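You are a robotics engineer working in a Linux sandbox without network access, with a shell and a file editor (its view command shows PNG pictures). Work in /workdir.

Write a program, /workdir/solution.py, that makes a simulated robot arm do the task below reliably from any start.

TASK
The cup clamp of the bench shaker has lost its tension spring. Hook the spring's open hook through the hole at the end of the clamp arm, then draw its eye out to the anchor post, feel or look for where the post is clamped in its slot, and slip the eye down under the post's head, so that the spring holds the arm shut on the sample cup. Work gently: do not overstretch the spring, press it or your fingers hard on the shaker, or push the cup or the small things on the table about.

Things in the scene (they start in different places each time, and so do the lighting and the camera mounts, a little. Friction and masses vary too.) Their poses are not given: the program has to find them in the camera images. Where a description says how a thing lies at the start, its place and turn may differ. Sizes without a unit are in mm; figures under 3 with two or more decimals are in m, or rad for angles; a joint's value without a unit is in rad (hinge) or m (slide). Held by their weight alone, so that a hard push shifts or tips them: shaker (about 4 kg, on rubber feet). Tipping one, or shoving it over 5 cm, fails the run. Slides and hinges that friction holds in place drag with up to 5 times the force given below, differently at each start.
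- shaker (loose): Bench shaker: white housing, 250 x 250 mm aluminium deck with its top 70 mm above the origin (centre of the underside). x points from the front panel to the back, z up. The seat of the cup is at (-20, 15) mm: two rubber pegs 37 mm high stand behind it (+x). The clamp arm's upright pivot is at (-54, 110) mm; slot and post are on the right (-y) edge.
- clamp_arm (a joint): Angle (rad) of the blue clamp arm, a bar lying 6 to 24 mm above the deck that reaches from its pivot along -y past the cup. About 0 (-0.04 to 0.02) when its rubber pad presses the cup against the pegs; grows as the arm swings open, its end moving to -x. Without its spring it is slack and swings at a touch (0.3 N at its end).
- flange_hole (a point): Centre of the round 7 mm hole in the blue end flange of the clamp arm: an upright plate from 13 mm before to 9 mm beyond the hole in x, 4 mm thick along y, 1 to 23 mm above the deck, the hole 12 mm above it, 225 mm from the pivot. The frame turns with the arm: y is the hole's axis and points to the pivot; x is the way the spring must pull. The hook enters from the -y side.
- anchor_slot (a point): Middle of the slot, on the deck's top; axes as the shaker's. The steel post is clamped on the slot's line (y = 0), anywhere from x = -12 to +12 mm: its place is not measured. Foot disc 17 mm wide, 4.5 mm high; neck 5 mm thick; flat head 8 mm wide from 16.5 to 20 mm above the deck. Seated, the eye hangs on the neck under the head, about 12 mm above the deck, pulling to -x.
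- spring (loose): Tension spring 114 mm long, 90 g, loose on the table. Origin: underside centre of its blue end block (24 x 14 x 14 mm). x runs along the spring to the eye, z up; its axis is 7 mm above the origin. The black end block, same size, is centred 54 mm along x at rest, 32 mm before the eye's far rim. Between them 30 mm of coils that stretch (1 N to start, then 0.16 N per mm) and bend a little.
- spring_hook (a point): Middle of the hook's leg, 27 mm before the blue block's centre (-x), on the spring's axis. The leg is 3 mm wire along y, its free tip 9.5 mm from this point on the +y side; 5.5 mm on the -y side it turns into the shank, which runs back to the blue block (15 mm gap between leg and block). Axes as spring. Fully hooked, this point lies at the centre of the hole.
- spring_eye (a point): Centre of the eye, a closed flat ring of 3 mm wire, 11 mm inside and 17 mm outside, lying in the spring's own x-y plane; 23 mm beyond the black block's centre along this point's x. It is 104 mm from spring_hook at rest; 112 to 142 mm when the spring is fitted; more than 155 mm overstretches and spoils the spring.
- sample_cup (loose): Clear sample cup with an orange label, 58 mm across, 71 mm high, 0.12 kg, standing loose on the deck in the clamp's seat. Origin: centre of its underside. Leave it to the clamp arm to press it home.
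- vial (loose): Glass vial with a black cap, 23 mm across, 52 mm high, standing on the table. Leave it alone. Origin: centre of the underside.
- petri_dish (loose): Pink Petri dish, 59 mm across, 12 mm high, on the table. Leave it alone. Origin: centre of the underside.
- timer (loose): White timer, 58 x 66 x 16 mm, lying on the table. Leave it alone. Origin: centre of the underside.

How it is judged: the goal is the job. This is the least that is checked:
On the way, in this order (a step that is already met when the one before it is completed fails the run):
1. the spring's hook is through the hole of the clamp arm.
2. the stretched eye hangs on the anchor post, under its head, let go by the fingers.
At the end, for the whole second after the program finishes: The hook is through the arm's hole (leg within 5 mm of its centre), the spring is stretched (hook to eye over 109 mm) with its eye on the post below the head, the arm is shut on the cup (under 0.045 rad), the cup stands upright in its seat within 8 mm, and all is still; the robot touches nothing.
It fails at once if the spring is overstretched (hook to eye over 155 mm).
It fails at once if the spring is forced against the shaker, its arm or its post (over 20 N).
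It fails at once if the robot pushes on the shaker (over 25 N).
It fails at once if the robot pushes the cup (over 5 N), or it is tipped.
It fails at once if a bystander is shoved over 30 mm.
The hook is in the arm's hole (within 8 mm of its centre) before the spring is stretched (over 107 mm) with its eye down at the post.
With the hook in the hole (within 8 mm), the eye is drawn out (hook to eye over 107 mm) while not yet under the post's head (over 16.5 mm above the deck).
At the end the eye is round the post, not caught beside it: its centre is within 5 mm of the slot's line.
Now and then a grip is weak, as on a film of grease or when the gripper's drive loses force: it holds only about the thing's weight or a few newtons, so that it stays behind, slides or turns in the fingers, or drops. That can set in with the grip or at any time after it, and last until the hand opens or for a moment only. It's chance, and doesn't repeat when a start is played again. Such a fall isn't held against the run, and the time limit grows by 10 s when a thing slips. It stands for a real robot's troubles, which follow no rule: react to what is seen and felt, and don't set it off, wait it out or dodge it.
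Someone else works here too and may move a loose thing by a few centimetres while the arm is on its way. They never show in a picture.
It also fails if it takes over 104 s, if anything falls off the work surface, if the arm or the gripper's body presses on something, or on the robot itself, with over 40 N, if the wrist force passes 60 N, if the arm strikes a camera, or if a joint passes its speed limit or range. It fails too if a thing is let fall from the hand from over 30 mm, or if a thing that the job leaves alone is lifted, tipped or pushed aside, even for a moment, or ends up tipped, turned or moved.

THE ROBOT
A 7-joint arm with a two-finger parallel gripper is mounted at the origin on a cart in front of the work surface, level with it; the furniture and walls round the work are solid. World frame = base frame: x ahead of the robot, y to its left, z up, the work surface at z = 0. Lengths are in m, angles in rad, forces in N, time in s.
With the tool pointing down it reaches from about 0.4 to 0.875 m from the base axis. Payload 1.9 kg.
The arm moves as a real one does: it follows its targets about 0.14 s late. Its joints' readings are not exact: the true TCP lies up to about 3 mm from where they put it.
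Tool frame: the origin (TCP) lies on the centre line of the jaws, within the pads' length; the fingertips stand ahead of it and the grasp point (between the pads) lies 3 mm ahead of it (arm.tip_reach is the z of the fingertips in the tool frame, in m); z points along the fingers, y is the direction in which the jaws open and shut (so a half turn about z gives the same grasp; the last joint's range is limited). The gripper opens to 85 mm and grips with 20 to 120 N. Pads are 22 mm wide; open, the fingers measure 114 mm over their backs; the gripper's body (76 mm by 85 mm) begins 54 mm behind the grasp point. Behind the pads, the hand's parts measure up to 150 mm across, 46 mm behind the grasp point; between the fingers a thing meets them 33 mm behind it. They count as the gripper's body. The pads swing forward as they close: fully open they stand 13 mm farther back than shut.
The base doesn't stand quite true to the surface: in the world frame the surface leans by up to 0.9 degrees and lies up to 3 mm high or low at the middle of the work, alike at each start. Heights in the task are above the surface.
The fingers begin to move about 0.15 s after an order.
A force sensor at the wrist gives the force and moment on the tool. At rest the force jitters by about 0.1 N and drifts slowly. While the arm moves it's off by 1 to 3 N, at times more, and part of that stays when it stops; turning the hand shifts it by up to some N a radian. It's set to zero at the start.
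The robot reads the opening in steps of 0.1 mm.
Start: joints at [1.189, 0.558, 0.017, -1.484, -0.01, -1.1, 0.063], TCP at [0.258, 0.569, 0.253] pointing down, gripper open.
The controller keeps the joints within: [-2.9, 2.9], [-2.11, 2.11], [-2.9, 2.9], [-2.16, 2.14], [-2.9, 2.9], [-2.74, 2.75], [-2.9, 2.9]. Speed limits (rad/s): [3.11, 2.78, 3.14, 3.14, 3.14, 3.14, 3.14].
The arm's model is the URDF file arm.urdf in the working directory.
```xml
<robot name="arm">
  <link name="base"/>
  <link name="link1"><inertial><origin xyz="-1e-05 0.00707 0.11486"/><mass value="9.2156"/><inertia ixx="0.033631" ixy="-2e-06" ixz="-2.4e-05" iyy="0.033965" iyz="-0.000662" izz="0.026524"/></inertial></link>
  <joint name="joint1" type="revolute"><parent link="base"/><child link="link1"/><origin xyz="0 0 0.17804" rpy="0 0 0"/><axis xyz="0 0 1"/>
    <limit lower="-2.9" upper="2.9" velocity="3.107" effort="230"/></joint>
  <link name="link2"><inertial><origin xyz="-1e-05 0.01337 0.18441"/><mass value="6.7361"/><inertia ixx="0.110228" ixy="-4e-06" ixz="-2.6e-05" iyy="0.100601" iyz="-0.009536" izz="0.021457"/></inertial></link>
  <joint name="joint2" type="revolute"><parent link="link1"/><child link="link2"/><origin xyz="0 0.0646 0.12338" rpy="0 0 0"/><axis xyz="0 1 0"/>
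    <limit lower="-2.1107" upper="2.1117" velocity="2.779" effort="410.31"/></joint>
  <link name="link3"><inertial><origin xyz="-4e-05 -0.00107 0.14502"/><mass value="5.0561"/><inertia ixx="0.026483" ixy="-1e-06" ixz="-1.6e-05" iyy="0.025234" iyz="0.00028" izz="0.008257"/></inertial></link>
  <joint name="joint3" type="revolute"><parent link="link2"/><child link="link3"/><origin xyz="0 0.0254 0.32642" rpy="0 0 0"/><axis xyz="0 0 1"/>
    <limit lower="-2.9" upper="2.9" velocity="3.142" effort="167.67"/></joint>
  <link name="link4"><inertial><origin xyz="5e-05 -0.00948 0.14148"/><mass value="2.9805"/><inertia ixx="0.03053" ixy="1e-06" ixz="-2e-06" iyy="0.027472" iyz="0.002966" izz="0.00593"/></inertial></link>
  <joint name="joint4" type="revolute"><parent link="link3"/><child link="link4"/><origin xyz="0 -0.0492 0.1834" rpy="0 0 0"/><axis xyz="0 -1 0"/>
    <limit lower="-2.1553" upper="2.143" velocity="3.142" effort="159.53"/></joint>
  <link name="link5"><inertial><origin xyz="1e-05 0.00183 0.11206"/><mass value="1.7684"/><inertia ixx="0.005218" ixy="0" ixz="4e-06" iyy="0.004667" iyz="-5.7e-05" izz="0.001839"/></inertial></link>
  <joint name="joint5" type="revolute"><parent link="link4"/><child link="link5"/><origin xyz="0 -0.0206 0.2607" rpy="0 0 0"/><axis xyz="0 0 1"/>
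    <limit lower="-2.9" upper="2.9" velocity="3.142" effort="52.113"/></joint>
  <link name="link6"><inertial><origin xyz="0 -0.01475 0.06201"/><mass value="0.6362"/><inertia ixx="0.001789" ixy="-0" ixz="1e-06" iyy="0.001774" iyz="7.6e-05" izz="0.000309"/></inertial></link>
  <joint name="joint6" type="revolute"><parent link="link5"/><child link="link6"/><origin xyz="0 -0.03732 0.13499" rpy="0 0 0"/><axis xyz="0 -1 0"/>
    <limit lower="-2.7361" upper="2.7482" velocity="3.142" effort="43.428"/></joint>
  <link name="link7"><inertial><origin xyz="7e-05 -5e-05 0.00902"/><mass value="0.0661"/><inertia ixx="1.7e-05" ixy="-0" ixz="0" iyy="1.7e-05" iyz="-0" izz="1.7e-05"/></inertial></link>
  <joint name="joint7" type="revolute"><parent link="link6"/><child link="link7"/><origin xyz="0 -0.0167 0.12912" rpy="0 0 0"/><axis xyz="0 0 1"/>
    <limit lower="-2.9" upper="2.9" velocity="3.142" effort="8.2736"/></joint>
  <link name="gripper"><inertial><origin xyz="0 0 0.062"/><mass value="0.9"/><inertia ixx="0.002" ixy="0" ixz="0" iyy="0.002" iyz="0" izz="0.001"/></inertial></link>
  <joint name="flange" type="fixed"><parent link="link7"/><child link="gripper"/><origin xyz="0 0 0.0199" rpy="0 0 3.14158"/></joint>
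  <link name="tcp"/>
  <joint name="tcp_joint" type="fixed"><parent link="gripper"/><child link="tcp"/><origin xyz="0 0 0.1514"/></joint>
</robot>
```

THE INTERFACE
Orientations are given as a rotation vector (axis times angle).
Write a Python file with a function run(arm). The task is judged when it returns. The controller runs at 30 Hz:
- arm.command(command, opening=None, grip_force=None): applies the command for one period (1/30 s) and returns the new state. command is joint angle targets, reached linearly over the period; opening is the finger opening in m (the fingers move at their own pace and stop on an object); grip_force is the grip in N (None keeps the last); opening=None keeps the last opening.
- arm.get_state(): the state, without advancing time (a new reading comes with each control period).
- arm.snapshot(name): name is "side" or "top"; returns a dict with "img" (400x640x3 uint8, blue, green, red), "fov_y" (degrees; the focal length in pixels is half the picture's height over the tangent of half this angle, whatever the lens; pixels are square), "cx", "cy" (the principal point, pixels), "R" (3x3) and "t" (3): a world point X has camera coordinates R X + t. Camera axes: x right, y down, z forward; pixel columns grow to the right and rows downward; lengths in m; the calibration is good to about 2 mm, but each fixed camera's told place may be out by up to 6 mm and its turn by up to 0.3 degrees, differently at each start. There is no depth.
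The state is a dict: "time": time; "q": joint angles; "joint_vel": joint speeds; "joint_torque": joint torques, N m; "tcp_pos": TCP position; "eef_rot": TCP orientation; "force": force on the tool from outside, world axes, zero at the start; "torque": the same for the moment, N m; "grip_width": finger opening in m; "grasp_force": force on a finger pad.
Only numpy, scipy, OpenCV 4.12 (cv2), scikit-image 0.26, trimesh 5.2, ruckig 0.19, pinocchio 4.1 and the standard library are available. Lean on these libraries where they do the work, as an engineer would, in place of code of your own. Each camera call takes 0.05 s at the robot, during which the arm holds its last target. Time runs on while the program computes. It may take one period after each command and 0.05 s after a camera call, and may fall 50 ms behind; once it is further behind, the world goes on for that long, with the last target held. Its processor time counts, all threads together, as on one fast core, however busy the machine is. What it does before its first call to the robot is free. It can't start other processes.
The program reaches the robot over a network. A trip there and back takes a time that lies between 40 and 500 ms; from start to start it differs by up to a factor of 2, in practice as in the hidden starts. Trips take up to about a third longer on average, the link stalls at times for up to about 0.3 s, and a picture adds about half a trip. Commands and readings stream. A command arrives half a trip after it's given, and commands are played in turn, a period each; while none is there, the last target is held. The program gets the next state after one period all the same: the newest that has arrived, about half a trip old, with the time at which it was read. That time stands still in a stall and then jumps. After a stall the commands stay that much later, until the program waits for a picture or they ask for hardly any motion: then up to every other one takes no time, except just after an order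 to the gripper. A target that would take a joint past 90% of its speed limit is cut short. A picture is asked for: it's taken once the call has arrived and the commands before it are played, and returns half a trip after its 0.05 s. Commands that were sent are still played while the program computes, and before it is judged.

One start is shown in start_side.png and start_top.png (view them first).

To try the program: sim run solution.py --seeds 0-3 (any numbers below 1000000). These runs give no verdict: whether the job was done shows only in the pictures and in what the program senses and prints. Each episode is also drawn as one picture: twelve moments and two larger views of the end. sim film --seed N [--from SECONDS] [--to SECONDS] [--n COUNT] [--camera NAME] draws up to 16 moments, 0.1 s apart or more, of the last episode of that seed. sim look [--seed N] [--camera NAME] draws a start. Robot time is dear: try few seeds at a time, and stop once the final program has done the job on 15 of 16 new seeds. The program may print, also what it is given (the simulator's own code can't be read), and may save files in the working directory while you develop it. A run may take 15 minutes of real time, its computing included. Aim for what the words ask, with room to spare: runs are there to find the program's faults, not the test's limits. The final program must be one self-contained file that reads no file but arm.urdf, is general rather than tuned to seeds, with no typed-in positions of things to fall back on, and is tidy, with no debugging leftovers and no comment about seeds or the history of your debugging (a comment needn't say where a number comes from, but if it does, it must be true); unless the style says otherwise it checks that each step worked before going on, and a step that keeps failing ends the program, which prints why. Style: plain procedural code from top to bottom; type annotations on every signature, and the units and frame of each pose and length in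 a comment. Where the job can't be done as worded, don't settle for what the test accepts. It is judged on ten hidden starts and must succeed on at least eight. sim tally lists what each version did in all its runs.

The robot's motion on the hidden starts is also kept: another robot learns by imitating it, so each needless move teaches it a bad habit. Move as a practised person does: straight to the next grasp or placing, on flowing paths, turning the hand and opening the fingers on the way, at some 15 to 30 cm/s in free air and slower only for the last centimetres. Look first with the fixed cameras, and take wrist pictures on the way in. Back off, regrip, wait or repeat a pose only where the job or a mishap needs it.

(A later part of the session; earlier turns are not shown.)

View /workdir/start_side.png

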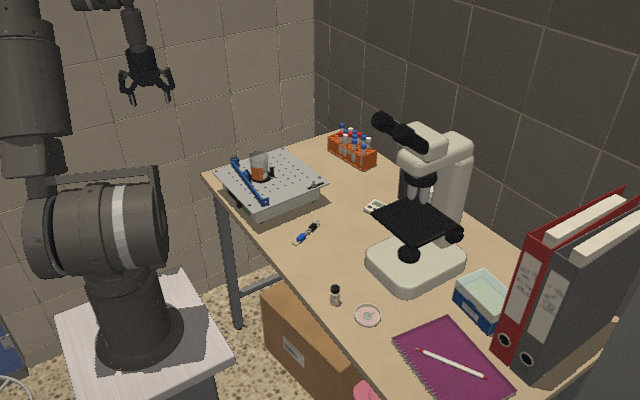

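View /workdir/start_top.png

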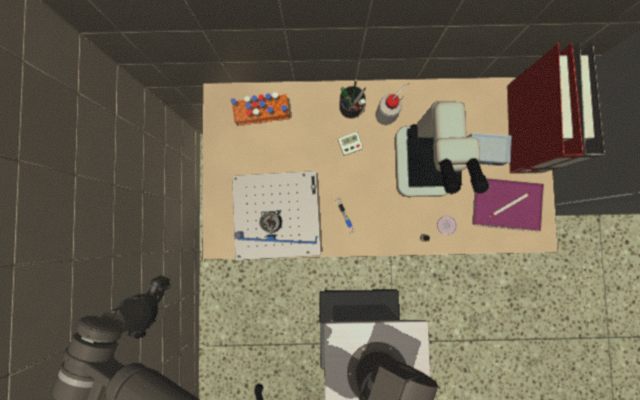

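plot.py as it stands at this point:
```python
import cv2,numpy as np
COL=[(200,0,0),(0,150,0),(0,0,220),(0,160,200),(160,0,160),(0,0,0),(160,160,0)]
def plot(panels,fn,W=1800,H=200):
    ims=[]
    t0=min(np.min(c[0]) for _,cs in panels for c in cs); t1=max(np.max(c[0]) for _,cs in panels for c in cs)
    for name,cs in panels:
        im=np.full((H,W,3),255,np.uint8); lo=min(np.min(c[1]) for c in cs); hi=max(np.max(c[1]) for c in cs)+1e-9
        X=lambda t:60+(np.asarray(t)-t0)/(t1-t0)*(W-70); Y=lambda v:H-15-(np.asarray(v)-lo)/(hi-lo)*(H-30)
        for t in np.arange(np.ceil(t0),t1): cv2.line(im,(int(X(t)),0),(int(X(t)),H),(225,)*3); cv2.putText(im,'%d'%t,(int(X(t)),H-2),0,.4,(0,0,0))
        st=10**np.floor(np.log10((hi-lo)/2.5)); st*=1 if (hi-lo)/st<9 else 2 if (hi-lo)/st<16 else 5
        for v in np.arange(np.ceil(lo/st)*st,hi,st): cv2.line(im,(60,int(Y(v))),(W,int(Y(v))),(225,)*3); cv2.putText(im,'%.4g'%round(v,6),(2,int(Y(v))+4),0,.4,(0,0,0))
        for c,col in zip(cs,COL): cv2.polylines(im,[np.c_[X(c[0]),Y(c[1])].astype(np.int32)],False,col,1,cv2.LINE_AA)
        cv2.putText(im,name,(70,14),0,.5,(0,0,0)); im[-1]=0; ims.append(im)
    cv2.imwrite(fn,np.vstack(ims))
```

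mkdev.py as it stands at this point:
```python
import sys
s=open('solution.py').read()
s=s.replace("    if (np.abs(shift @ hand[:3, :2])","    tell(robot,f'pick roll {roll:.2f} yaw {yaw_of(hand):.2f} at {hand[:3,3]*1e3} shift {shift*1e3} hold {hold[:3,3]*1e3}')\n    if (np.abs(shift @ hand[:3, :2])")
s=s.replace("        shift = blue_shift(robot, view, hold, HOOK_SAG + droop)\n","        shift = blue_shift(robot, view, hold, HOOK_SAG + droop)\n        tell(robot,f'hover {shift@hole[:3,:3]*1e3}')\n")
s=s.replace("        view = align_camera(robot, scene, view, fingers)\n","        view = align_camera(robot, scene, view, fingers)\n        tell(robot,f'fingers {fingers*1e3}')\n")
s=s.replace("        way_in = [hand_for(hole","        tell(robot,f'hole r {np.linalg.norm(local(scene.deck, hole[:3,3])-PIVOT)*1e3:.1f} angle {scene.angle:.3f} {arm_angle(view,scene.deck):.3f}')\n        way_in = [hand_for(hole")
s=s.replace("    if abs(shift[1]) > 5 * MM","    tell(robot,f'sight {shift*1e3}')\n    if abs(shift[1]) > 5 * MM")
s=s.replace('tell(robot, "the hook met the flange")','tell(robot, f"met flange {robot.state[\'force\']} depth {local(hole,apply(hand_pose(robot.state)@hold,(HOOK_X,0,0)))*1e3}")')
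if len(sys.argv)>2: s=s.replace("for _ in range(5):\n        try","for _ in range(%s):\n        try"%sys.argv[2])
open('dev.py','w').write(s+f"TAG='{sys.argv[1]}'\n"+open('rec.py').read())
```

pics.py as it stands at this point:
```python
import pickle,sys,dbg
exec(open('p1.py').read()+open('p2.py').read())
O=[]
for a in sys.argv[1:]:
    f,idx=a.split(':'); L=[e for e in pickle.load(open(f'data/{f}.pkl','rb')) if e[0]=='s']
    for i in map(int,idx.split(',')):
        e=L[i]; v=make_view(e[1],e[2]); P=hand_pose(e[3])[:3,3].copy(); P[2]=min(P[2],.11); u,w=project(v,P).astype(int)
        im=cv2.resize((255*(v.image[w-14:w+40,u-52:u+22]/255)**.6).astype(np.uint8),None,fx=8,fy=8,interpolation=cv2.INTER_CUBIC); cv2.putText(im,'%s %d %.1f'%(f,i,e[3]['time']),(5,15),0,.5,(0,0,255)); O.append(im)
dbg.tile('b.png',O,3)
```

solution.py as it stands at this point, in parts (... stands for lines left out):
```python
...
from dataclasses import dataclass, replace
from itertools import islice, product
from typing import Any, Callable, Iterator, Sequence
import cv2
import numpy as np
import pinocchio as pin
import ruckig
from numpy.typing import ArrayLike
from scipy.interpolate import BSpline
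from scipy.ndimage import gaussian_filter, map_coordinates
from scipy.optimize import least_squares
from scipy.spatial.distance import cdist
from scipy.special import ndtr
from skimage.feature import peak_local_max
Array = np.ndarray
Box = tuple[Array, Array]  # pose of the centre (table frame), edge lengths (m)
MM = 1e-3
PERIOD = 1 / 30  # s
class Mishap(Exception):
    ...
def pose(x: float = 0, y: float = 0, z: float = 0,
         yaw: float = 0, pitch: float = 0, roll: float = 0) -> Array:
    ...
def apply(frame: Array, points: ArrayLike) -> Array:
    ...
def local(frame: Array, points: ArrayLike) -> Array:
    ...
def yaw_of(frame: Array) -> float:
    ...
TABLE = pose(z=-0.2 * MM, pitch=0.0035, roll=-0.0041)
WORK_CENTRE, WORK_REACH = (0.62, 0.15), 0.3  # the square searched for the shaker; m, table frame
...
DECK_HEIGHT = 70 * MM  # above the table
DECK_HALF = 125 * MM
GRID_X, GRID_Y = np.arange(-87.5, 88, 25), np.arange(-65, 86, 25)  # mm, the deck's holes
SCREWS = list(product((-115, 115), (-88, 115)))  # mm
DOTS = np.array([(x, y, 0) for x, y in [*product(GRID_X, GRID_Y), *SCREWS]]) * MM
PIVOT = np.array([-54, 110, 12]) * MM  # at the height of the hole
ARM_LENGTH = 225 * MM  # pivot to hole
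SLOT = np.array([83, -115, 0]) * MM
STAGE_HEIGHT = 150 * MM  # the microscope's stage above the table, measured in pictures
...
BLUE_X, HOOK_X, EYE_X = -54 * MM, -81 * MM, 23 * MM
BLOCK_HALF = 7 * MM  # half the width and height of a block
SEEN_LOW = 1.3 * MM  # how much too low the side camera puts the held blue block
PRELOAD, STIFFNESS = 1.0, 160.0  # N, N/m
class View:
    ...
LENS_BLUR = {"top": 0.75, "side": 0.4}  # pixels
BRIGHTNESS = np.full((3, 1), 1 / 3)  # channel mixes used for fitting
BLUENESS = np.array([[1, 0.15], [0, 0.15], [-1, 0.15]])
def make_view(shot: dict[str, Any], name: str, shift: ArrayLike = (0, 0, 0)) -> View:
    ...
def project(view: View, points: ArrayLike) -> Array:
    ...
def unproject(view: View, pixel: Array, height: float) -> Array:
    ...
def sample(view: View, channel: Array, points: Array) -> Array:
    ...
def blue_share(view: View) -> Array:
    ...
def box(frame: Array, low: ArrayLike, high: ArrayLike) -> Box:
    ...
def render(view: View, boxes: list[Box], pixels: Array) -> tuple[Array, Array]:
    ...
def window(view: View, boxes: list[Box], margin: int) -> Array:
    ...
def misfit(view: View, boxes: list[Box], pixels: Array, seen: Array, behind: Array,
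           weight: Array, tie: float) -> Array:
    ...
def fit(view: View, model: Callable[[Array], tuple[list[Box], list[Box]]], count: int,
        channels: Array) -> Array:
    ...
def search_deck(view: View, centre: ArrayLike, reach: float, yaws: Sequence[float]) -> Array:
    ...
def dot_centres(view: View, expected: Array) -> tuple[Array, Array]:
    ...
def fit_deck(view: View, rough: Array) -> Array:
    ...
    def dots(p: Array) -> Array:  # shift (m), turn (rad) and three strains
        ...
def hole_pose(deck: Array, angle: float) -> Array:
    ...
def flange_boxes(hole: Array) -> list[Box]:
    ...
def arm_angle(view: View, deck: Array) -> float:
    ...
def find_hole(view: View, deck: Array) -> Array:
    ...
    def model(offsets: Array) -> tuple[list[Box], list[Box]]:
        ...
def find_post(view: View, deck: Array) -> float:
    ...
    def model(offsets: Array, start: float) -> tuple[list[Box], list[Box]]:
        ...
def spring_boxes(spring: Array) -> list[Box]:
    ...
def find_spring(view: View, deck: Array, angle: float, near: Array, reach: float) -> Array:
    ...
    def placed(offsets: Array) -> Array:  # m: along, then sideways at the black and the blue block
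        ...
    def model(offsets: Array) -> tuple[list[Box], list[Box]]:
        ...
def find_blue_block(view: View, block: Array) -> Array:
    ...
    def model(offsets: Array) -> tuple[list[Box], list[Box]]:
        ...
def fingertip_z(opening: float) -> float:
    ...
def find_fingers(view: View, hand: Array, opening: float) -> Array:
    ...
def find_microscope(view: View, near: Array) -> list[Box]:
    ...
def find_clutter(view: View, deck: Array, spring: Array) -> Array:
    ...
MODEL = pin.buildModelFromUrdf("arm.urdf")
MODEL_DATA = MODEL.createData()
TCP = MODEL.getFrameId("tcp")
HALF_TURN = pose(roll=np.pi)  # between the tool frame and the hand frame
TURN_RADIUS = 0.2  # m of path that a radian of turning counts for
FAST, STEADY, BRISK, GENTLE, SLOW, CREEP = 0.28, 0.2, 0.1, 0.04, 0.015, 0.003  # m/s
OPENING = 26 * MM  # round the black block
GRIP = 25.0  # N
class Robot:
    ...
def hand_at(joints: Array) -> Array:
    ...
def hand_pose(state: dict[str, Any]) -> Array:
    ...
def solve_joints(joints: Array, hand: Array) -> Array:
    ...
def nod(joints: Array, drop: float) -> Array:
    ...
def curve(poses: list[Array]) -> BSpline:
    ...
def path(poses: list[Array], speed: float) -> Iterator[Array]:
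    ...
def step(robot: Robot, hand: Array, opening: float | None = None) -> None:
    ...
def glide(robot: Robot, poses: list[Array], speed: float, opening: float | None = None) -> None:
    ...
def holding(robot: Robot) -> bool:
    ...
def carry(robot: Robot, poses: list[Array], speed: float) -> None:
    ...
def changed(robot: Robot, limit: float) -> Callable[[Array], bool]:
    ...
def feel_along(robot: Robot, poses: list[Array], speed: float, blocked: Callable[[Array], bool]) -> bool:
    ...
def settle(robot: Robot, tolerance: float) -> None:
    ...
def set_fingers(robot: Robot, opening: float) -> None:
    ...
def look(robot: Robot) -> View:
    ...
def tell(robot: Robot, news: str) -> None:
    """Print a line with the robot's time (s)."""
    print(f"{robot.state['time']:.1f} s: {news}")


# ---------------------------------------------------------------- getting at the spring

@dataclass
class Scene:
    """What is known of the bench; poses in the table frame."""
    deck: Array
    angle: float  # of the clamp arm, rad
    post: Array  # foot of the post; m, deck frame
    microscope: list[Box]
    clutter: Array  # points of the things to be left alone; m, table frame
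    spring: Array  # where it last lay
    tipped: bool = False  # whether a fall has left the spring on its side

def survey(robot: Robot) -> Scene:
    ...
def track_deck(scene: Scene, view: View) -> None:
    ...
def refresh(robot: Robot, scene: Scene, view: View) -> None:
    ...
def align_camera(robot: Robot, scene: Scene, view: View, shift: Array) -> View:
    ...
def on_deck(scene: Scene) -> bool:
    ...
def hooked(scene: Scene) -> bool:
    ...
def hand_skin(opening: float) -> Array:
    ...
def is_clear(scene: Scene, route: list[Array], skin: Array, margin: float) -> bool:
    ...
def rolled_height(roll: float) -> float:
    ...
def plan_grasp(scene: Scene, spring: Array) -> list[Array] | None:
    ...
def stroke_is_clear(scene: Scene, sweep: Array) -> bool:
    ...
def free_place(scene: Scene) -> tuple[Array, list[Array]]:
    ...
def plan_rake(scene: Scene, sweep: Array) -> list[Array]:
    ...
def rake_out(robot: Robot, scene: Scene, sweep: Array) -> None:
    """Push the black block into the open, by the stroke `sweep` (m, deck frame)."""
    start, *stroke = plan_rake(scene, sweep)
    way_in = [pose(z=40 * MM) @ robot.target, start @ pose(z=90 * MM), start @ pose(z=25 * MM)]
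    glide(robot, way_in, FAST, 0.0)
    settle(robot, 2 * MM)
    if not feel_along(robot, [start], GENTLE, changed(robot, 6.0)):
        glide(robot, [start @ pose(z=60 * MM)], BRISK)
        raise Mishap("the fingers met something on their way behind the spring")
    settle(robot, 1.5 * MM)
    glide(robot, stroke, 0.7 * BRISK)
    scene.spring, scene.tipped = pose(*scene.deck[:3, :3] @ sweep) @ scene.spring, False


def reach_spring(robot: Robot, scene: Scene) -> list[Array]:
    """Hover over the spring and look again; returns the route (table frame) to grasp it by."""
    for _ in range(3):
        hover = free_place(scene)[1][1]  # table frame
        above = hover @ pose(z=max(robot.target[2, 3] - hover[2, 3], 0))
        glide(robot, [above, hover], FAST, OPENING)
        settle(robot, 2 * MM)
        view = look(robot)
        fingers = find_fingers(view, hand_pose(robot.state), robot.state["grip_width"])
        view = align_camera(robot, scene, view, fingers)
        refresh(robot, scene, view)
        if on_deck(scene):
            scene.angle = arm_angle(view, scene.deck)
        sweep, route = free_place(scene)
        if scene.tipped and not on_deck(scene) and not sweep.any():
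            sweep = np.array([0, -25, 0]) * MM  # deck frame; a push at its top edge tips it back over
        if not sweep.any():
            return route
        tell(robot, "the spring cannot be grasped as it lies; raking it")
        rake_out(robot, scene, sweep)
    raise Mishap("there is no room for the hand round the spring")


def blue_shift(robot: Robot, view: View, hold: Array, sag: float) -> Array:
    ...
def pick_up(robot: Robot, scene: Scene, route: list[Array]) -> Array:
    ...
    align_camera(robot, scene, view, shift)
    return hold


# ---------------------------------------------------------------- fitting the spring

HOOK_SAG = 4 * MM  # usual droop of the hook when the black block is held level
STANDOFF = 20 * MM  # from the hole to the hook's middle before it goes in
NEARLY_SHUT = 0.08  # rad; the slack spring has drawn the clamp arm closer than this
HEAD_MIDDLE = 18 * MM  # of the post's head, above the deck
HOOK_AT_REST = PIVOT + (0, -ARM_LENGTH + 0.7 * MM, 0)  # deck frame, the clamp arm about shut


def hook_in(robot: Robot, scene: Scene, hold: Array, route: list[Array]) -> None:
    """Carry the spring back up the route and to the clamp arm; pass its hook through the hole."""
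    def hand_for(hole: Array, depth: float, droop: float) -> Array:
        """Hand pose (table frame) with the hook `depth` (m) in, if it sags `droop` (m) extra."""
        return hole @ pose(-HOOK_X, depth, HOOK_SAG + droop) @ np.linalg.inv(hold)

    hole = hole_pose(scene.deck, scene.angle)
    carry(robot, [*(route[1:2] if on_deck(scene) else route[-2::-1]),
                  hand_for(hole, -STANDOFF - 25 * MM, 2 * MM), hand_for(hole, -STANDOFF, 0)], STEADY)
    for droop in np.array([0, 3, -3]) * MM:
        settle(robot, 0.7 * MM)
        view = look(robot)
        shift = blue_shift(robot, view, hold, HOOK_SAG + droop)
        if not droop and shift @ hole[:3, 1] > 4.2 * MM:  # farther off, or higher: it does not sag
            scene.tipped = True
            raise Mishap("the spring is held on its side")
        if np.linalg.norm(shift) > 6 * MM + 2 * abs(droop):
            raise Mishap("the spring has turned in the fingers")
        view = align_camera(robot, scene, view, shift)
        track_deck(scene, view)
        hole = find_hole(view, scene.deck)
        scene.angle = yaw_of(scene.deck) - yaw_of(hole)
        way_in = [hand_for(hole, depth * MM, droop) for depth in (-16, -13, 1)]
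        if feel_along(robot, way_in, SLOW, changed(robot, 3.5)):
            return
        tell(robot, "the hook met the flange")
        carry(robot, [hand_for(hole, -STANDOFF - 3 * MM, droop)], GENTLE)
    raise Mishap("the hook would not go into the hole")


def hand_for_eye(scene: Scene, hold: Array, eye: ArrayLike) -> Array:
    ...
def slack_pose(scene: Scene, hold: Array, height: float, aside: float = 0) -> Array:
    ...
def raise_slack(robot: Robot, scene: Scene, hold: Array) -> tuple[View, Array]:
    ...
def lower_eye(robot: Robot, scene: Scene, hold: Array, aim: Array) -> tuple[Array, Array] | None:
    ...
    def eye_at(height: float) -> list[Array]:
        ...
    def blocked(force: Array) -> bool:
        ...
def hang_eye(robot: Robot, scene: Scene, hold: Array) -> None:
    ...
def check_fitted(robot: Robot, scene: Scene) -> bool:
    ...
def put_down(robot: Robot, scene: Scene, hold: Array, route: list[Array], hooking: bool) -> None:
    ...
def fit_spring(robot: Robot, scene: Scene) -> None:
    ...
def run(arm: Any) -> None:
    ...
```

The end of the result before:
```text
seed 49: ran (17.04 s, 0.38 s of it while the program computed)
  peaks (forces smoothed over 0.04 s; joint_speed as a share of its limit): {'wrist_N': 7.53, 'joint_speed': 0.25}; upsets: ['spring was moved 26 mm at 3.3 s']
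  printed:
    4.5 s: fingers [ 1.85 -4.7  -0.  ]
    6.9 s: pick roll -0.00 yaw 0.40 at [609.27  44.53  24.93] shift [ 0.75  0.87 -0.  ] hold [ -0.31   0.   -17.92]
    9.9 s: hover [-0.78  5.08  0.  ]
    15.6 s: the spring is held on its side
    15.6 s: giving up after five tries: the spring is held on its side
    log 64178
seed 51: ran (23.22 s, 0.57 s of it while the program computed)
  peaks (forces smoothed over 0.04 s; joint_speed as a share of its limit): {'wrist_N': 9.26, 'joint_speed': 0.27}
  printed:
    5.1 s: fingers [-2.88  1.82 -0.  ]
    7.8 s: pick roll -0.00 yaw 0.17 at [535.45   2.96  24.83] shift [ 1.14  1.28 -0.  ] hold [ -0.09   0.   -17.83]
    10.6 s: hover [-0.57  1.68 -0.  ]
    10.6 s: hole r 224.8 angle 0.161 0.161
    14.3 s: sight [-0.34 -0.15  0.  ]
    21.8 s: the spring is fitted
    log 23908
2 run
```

```bash
cd /workdir && export OMP_NUM_THREADS=1; cat > t28.py <<'E'
import pickle,sys,dbg
exec(open('solution.py').read())
np.set_printoptions(precision=2,suppress=True)
O=[]
for f in sys.argv[1:]:
    L=[e for e in pickle.load(open(f'data/{f}.pkl','rb')) if e[0]=='s']
    for i in 3,4:
        e=L[i]; v=make_view(e[1],'side'); H=hand_pose(e[3]); blk=H@pose(BLUE_X,0,-.0179-(.0013 if i==3 else .0036),pitch=0 if i==3 else -.06)
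        for it in range(2): blk=pose(*find_blue_block(v,blk))@blk
        u,w=project(v,blk[:3,3]).astype(int); Z=16
        im=cv2.resize(v.image[w-13:w+13,u-18:u+18].astype(np.uint8),None,fx=Z,fy=Z,interpolation=cv2.INTER_NEAREST)
        C=np.array(list(product((-12,12),(-7,7),(-7,7))))*MM; P=(project(v,apply(blk,C))-(u-18,w-13)+.5)*Z
        for a in range(8):
            for b in (1,2,4):
                if a<a^b: cv2.line(im,tuple(P[a].astype(int)),tuple(P[a^b].astype(int)),(0,0,255),1)
        cv2.putText(im,f'{f} {i}',(4,18),0,.6,(0,0,255)); O.append(im)
dbg.tile('b.png',O,3)
E
python t28.py s2_64178 s2_23908 r7_02200;  sed -i "s/open('p1.py').read()+open('p2.py').read()/open('solution.py').read()/" pics.py pl.py; cp b.png c.png; python pics.py s2_64178:2,3,4 s2_23908:2,3,4
```

View /workdir/c.png

View /workdir/b.png

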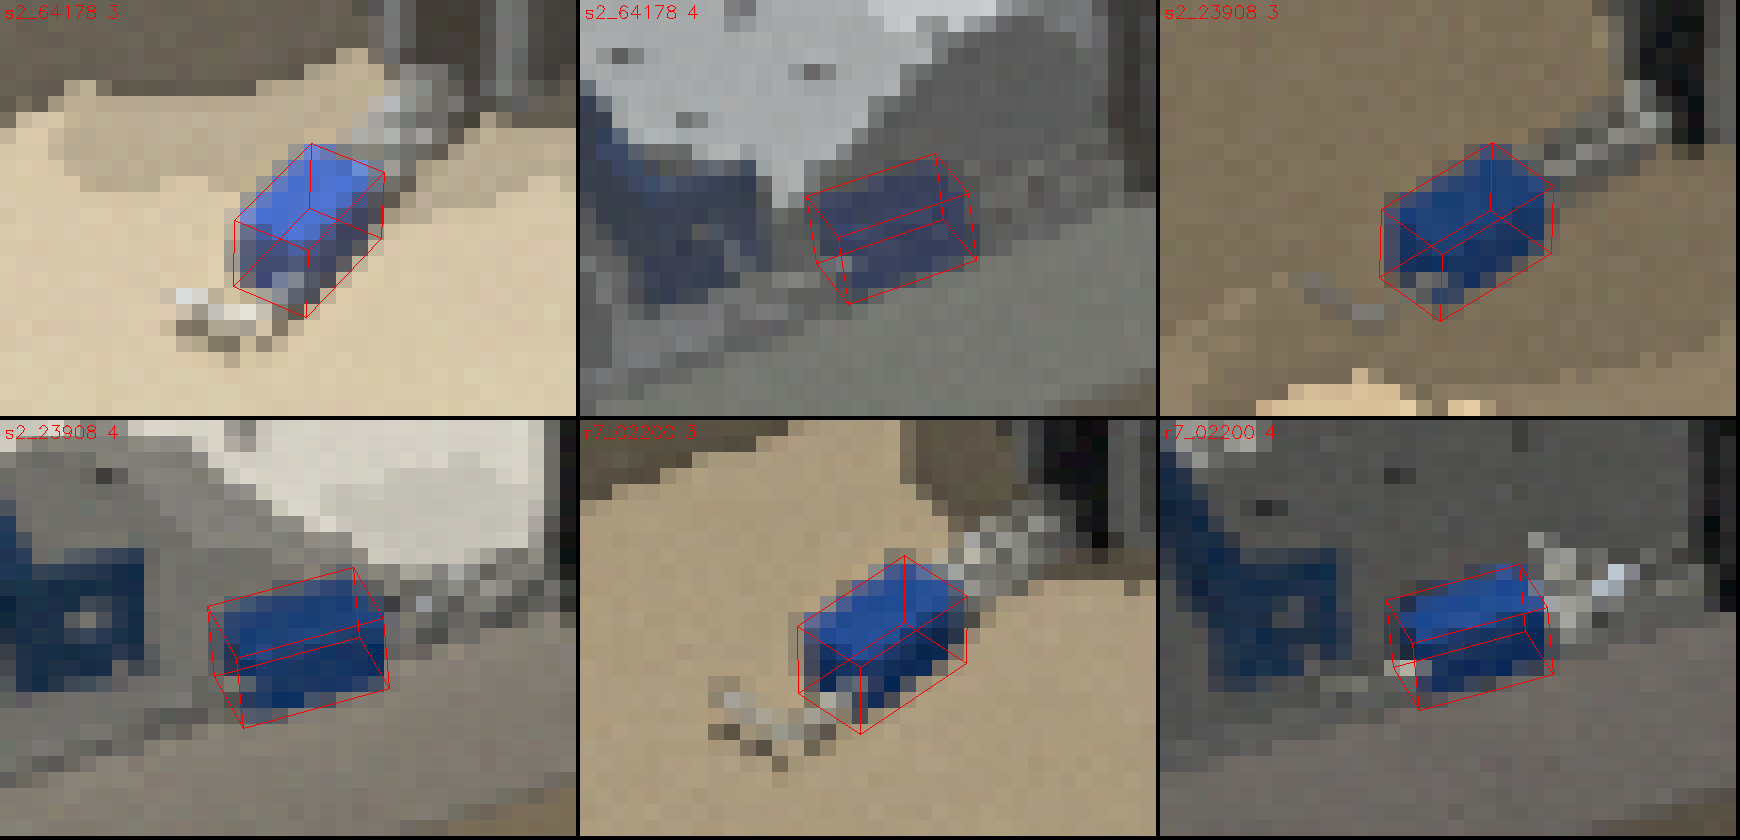

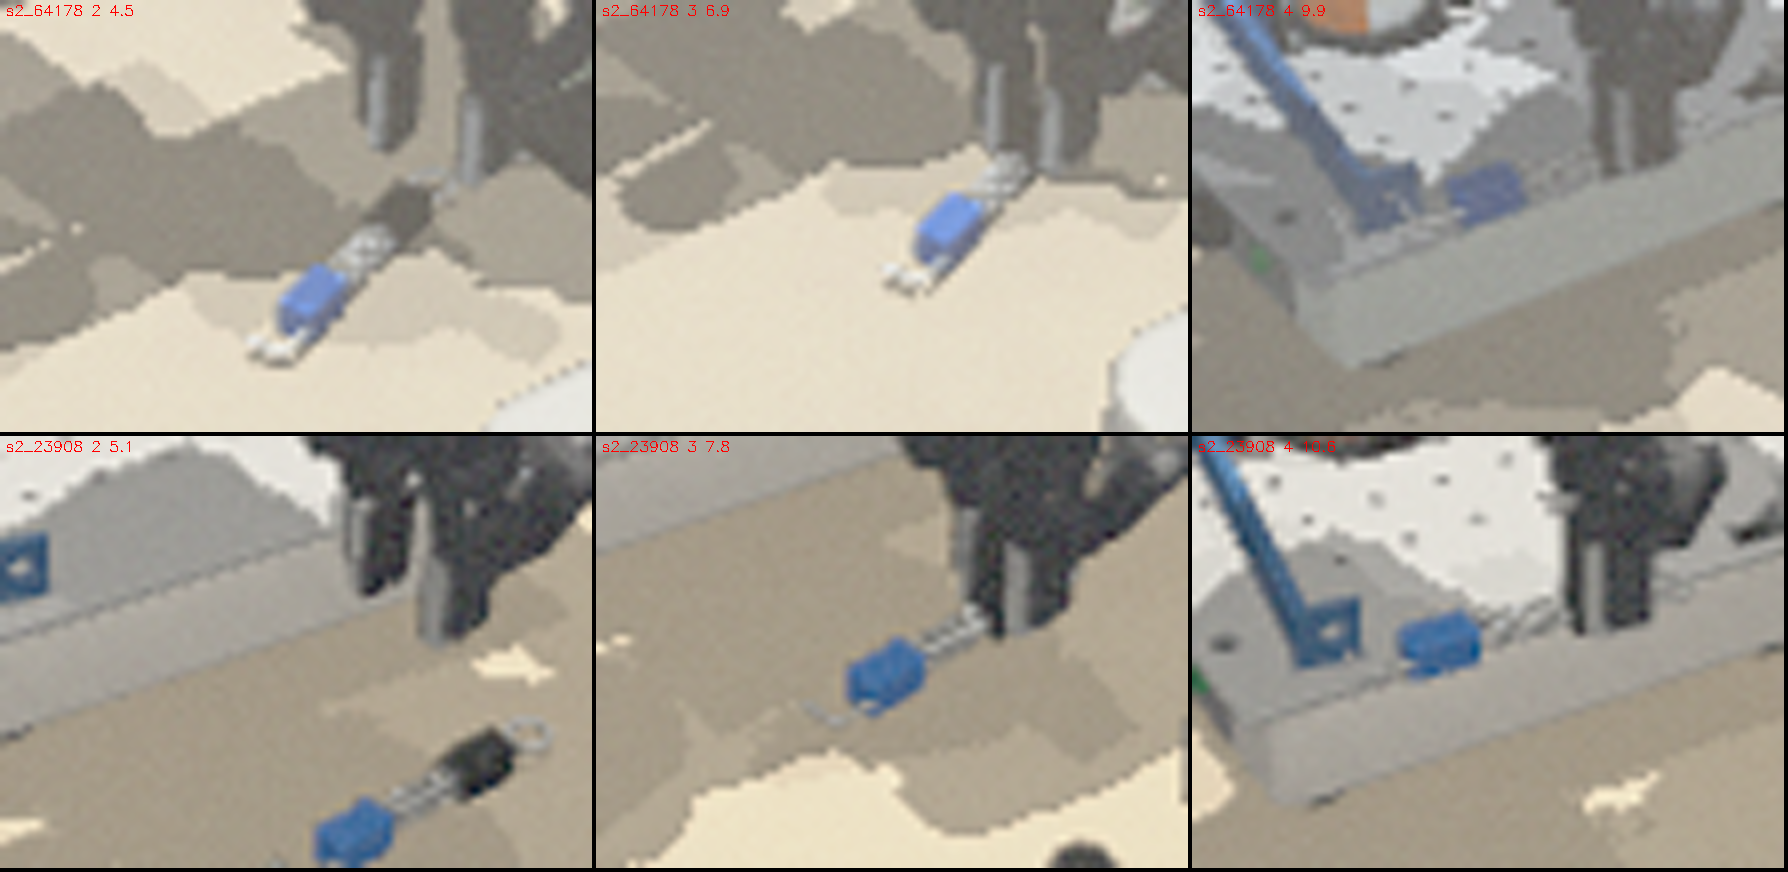

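```bash
cd /workdir && export OMP_NUM_THREADS=1; cat > t29.py <<'E'
import pickle,sys,glob
exec(open('solution.py').read())
np.set_printoptions(precision=1,suppress=True,linewidth=200); rng=np.random.default_rng(0)
for f in sorted(glob.glob('data/s2*')+glob.glob('data/r[678]*')):
    L=[e for e in pickle.load(open(f,'rb')) if e[0]=='s']
    it=iter(L)
    class A: snapshot=lambda n:next(it)[1]; get_state=lambda:{}
    r=Robot(A,{'time':0},None,np.eye(4),np.zeros(3)); sc=survey(r)
    E=[e for e in L[2:] if .012<e[3]['grip_width']<.015 and hand_pose(e[3])[2,3]>.09]
    if not E: continue
    e=E[0]; H=hand_pose(e[3]); h0=find_hole(make_view(L[1][1],'side',r.side_shift),sc.deck); ho=[]; bl=[]
    for k in range(8):
        v=make_view(e[1],'side',r.side_shift); v.image=v.image+rng.normal(0,1.5,v.image.shape).astype(np.float32)
        ho.append(local(h0,find_hole(v,sc.deck)[:3,3])[:2]*1e3)
        blk=pose(*rng.normal(0,.001,2))@H@pose(BLUE_X,0,-.0215,pitch=-.06); bl.append((blk[:3,3]+find_blue_block(v,blk))[:2]*1e3)
    print(f[5:-4],'hole vs start',np.mean(ho,0),np.ptp(ho,axis=0),'blue ptp',np.ptp(bl,axis=0),'angle fit-top %.1f mm'%((yaw_of(sc.deck)-np.arctan2(*(local(sc.deck,h0[:3,3])-PIVOT)[:2]*(-1))*0-yaw_of(h0)-sc.angle)*225), 'fit-bar',local(hole_pose(sc.deck,sc.angle),h0[:3,3])[:2]*1e3)
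E
python t29.py
```

```text
r6_21132 hole vs start [0.3 0.5] [0.1 0.1] blue ptp [0.2 0.2] angle fit-top 0.9 mm fit-bar [-0.4 -0.5]
r6_50297 hole vs start [0.1 0.2] [0.1 0. ] blue ptp [0.1 0.1] angle fit-top 1.4 mm fit-bar [-0.5 -0.4]
r6_76818 hole vs start [0.2 0.3] [0.  0.1] blue ptp [0.1 0.1] angle fit-top 2.6 mm fit-bar [-1.8 -0.5]
r6_83864 hole vs start [0.1 0.1] [0.1 0.1] blue ptp [0.1 0.1] angle fit-top 0.2 mm fit-bar [0.4 0.1]
r7_02200 hole vs start [0.3 0.5] [0.2 0.1] blue ptp [0.1 0.1] angle fit-top 2.0 mm fit-bar [-1.2 -0.8]
r7_48364 hole vs start [0.4 0.6] [0.1 0.2] blue ptp [0.2 0.2] angle fit-top 2.1 mm fit-bar [-1.5 -0.7]
r7_73461 hole vs start [-0.1  0.1] [0.1 0.1] blue ptp [0.1 0.1] angle fit-top 2.5 mm fit-bar [-1.5 -0.5]
r7_89799 hole vs start [-0.1  0. ] [0.  0.1] blue ptp [0.1 0.1] angle fit-top 3.8 mm fit-bar [-3.1 -1.4]
r8_37122 hole vs start [-0.   0.1] [0.1 0.1] blue ptp [0.1 0.1] angle fit-top 1.6 mm fit-bar [-0.9 -0.3]
r8_46396 hole vs start [0.2 0.2] [0.1 0.1] blue ptp [0.1 0.1] angle fit-top 1.9 mm fit-bar [-1.6 -0.8]
r8_47034 hole vs start [0.  0.3] [0.1 0.2] blue ptp [0.1 0.2] angle fit-top 0.8 mm fit-bar [-0.7 -0.9]
r8_63934 hole vs start [0.3 0.8] [0.2 0.3] blue ptp [0.3 0.3] angle fit-top 1.9 mm fit-bar [-1.  -0.5]
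s2_23908 hole vs start [0.3 1.1] [0.2 0.1] blue ptp [0.1 0.2] angle fit-top 2.4 mm fit-bar [-2.  -0.9]
s2_64178 hole vs start [0.5 0.2] [0.2 0.3] blue ptp [0.3 0.2] angle fit-top 2.7 mm fit-bar [-2.5 -1.3]
```

```bash
cd /workdir && export OMP_NUM_THREADS=1; cat > t30.py <<'E'
import pickle,sys,glob
from plot import plot
exec(open('solution.py').read())
P=[]
for f in sys.argv[1:]:
    A=pickle.load(open(f'data/{f}.pkl','rb'))
    I=[i for i,e in enumerate(A) if e[0]=='s' and .012<e[3]['grip_width']<.015 and hand_pose(e[3])[2,3]>.09]
    C=[e for e in A[I[0]:I[1]] if e[0]=='c']; H0=hand_pose(C[0][1]); n=np.arange(len(C))/30
    F=(np.array([e[1]['force'] for e in C])-C[0][1]['force'])@H0[:3,:3]; Y=np.array([local(H0,hand_pose(e[1])[:3,3]) for e in C])*1e3
    P.append((f,[(n,F[:,0]),(n,F[:,1]),(n,F[:,2]),(n,Y[:,1].clip(-5,25)/10),(n,Y[:,2].clip(-3,3))]))
plot(P,'a.png',H=170)
E
python t30.py s2_23908 r6_21132 r7_89799 r7_73461 r8_47034 r8_63934 r7_48364; sim film --seed 51 --from 1 --to 2 --n 1 >/dev/null; ls -t pics/film_*_51.png
```

View /workdir/a.png

```text
pics/film_116_51.png
pics/film_114_51.png
```

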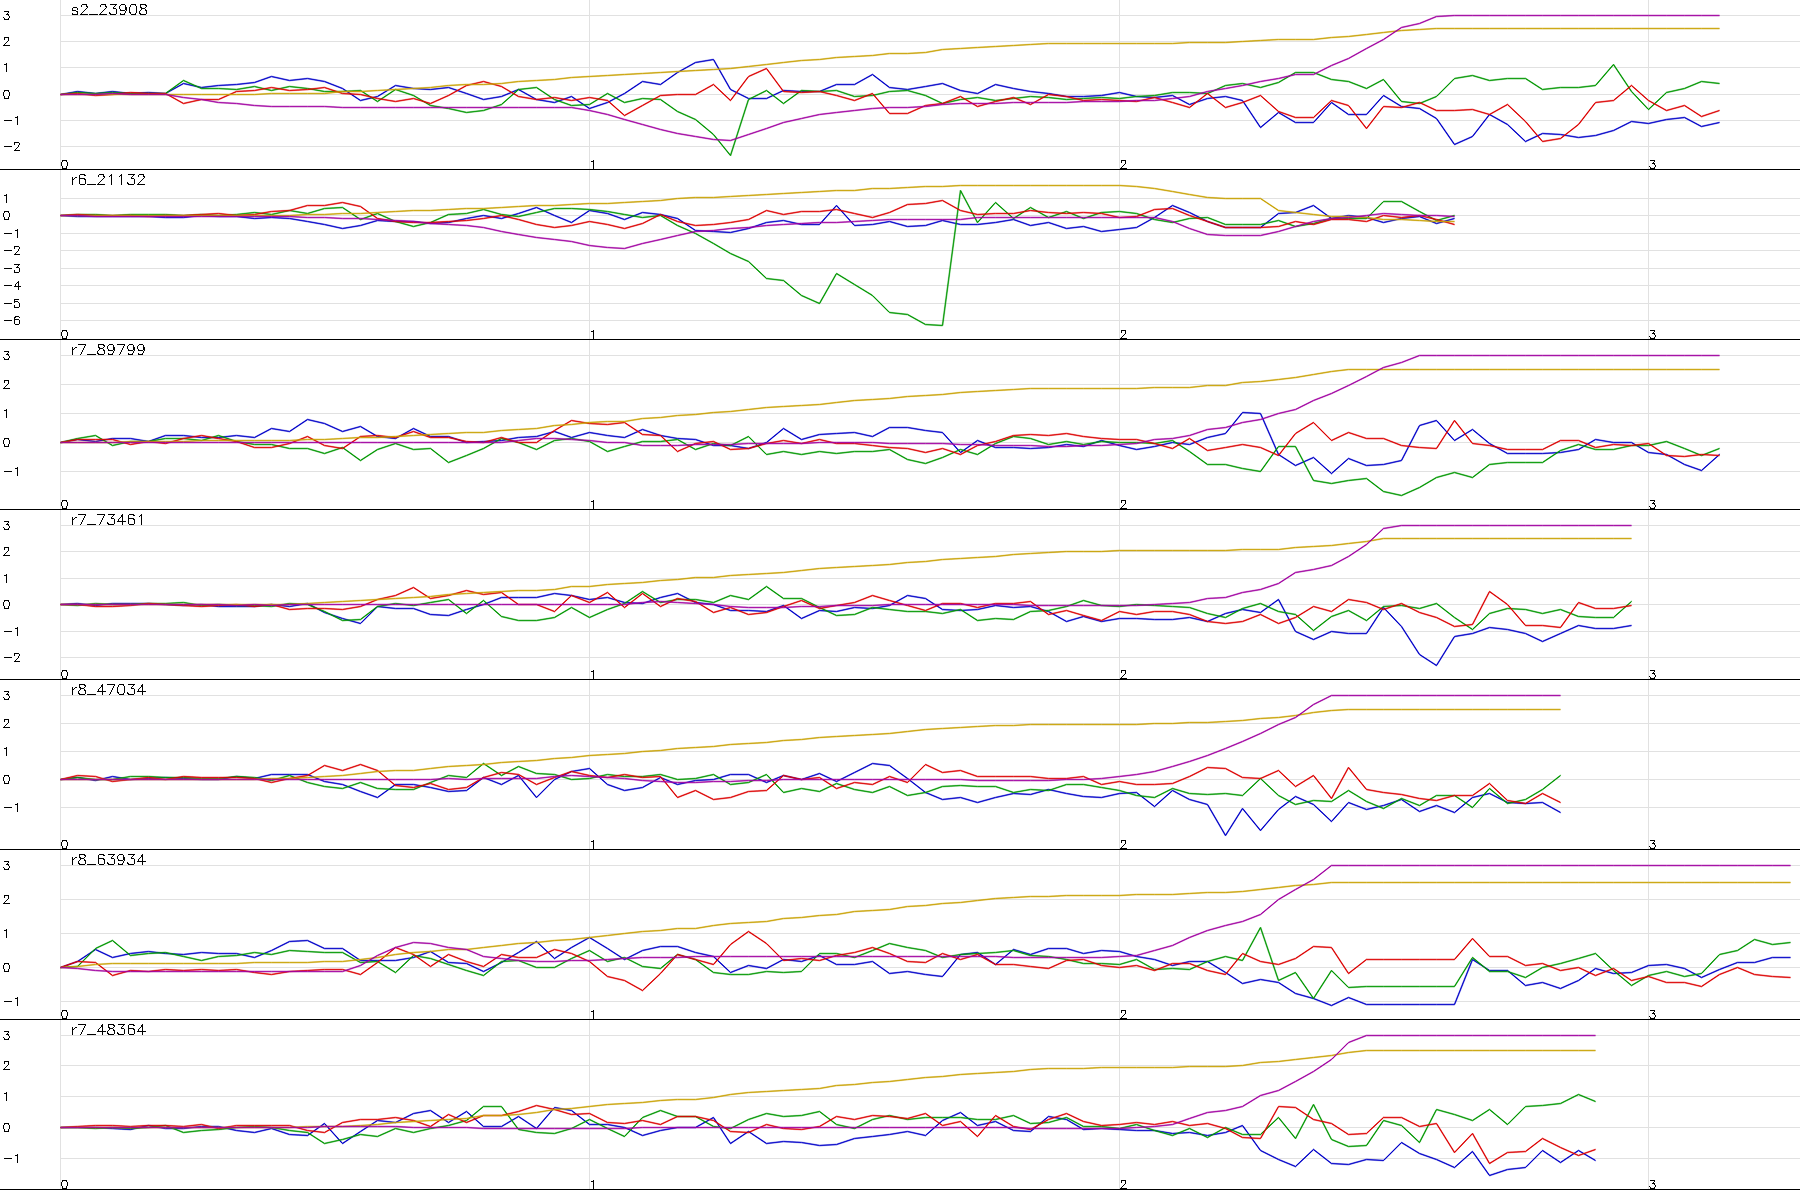

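```bash
cd /workdir && export OMP_NUM_THREADS=1; python - <<'E'
s=open('solution.py').read()
def rep(a,b):
    global s
    assert s.count(a)==1,(s.count(a),a)
    s=s.replace(a,b)
rep("STANDOFF = 20 * MM  # from the hole to the hook's middle before it goes in","STANDOFF = 32 * MM  # the hook's run-in, long enough for a joint that reverses to come unstuck")
rep("hand_for(hole, -STANDOFF - 25 * MM, 2 * MM)","hand_for(hole, -STANDOFF - 18 * MM, 2 * MM)")
rep("[hand_for(hole, depth * MM, droop) for depth in (-16, -13, 1)]","[hand_for(hole, depth, droop) for depth in (3 * MM - STANDOFF, 6 * MM - STANDOFF, 1 * MM)]")
rep("[hand_for(hole, -STANDOFF - 3 * MM, droop)], GENTLE)","[hand_for(hole, -STANDOFF, droop)], GENTLE)")
rep("    tipped: bool = False  # whether a fall has left the spring on its side\n","    fallen: bool = False  # whether the spring has been dropped or let go since it was last raked\n    tipped: bool = False  # whether that seems to have left it on its side\n")
rep('''        if not droop and shift @ hole[:3, 1] > 4.2 * MM:  # farther off, or higher: it does not sag
''','''        along, inward = shift @ hole[:3, :2]  # m, hole frame; a higher block looks farther in
        if scene.fallen and not droop and inward > 4.2 * MM:  # it does not sag
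''')
rep("        if np.linalg.norm(shift) > 6 * MM + 2 * abs(droop):\n","        if max(abs(along), abs(inward - 1.5 * MM)) > 6.5 * MM + 2 * abs(droop):\n")
rep('''    scene.spring, scene.tipped = pose(*scene.deck[:3, :3] @ sweep) @ scene.spring, False
''','''    scene.spring = pose(*scene.deck[:3, :3] @ sweep) @ scene.spring
    scene.fallen = scene.tipped = False
''')
rep('''        settle(robot, 2 * MM)
        if holding(robot):
''','''        scene.fallen = True
        settle(robot, 2 * MM)
        if holding(robot):
''')
open('solution.py','w').write(s)
E
awk 'length>106 {print NR": "length}' solution.py; python mkdev.py s3; sim run dev.py --seeds 49,51,16 | grep -v drawn; python t30.py s3_64178 s3_23908 s3_21132
```

View /workdir/a.png

```text
917: 107
seed 49: ran (22.69 s, 0.73 s of it while the program computed)
  peaks (forces smoothed over 0.04 s; joint_speed as a share of its limit): {'wrist_N': 7.23, 'joint_speed': 0.25}; upsets: ['spring was moved 26 mm at 3.3 s']
  printed:
    4.4 s: fingers [ 0.98 -5.84 -0.  ]
    7.1 s: pick roll -0.00 yaw 0.40 at [610.04  45.74  24.84] shift [0.56 0.92 0.  ] hold [ -0.29   0.   -17.83]
    10.2 s: hover [-0.92  6.19 -0.  ]
    10.2 s: hole r 226.1 angle 0.151 0.151
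    14.6 s: sight [-0.08 -1.14  0.  ]
    21.3 s: the spring is fitted
    log 64178
seed 51: ran (24.23 s, 0.67 s of it while the program computed)
  peaks (forces smoothed over 0.04 s; joint_speed as a share of its limit): {'wrist_N': 9.47, 'joint_speed': 0.26}
  printed:
    5.1 s: fingers [-1.37  2.51  0.  ]
    7.9 s: pick roll -0.00 yaw 0.16 at [533.88   2.23  24.81] shift [ 1.3   1.16 -0.  ] hold [ -0.09   0.   -17.81]
    10.8 s: hover [-0.34  0.46  0.  ]
    10.8 s: hole r 225.0 angle 0.161 0.161
    15.3 s: sight [-0.14  0.17 -0.  ]
    22.8 s: the spring is fitted
    log 23908
seed 16: stopped at 7.27 s: the force at the wrist passed 60 N (7.27 s, 0.64 s of it while the program computed)
  peaks (forces smoothed over 0.04 s; joint_speed as a share of its limit): {'wrist_N': 64.02, 'joint_speed': 0.17}; upsets: ['spring was moved 20 mm at 3.0 s']
  printed:
    4.5 s: fingers [ 1.47 -2.59 -0.  ]
    EXC e "/workdir/dev.py", line 871, in pick_up
        view = look(robot)
      File "/workdir/dev.py", line 651, in look
        view = make_view(robot.arm.snapshot("side"), "side", robot.side_shift)
                         ~~~~~~~~~~~~~~~~~~^^^^^^^^
      File "/workdir/dev.py", line 1127, in snapshot
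        def snapshot(s,n): r=s.a.snapshot(n); s.log.append(('s',r,n,s.a.get_state())); return r
                             ~~~~~~~~~~~~^^^
    Over: ended
    
    log 21132
3 run
Traceback (most recent call last):
  File "/workdir/t30.py", line 8, in <module>
    C=[e for e in A[I[0]:I[1]] if e[0]=='c']; H0=hand_pose(C[0][1]); n=np.arange(len(C))/30
                    ~^^^
IndexError: list index out of range
```

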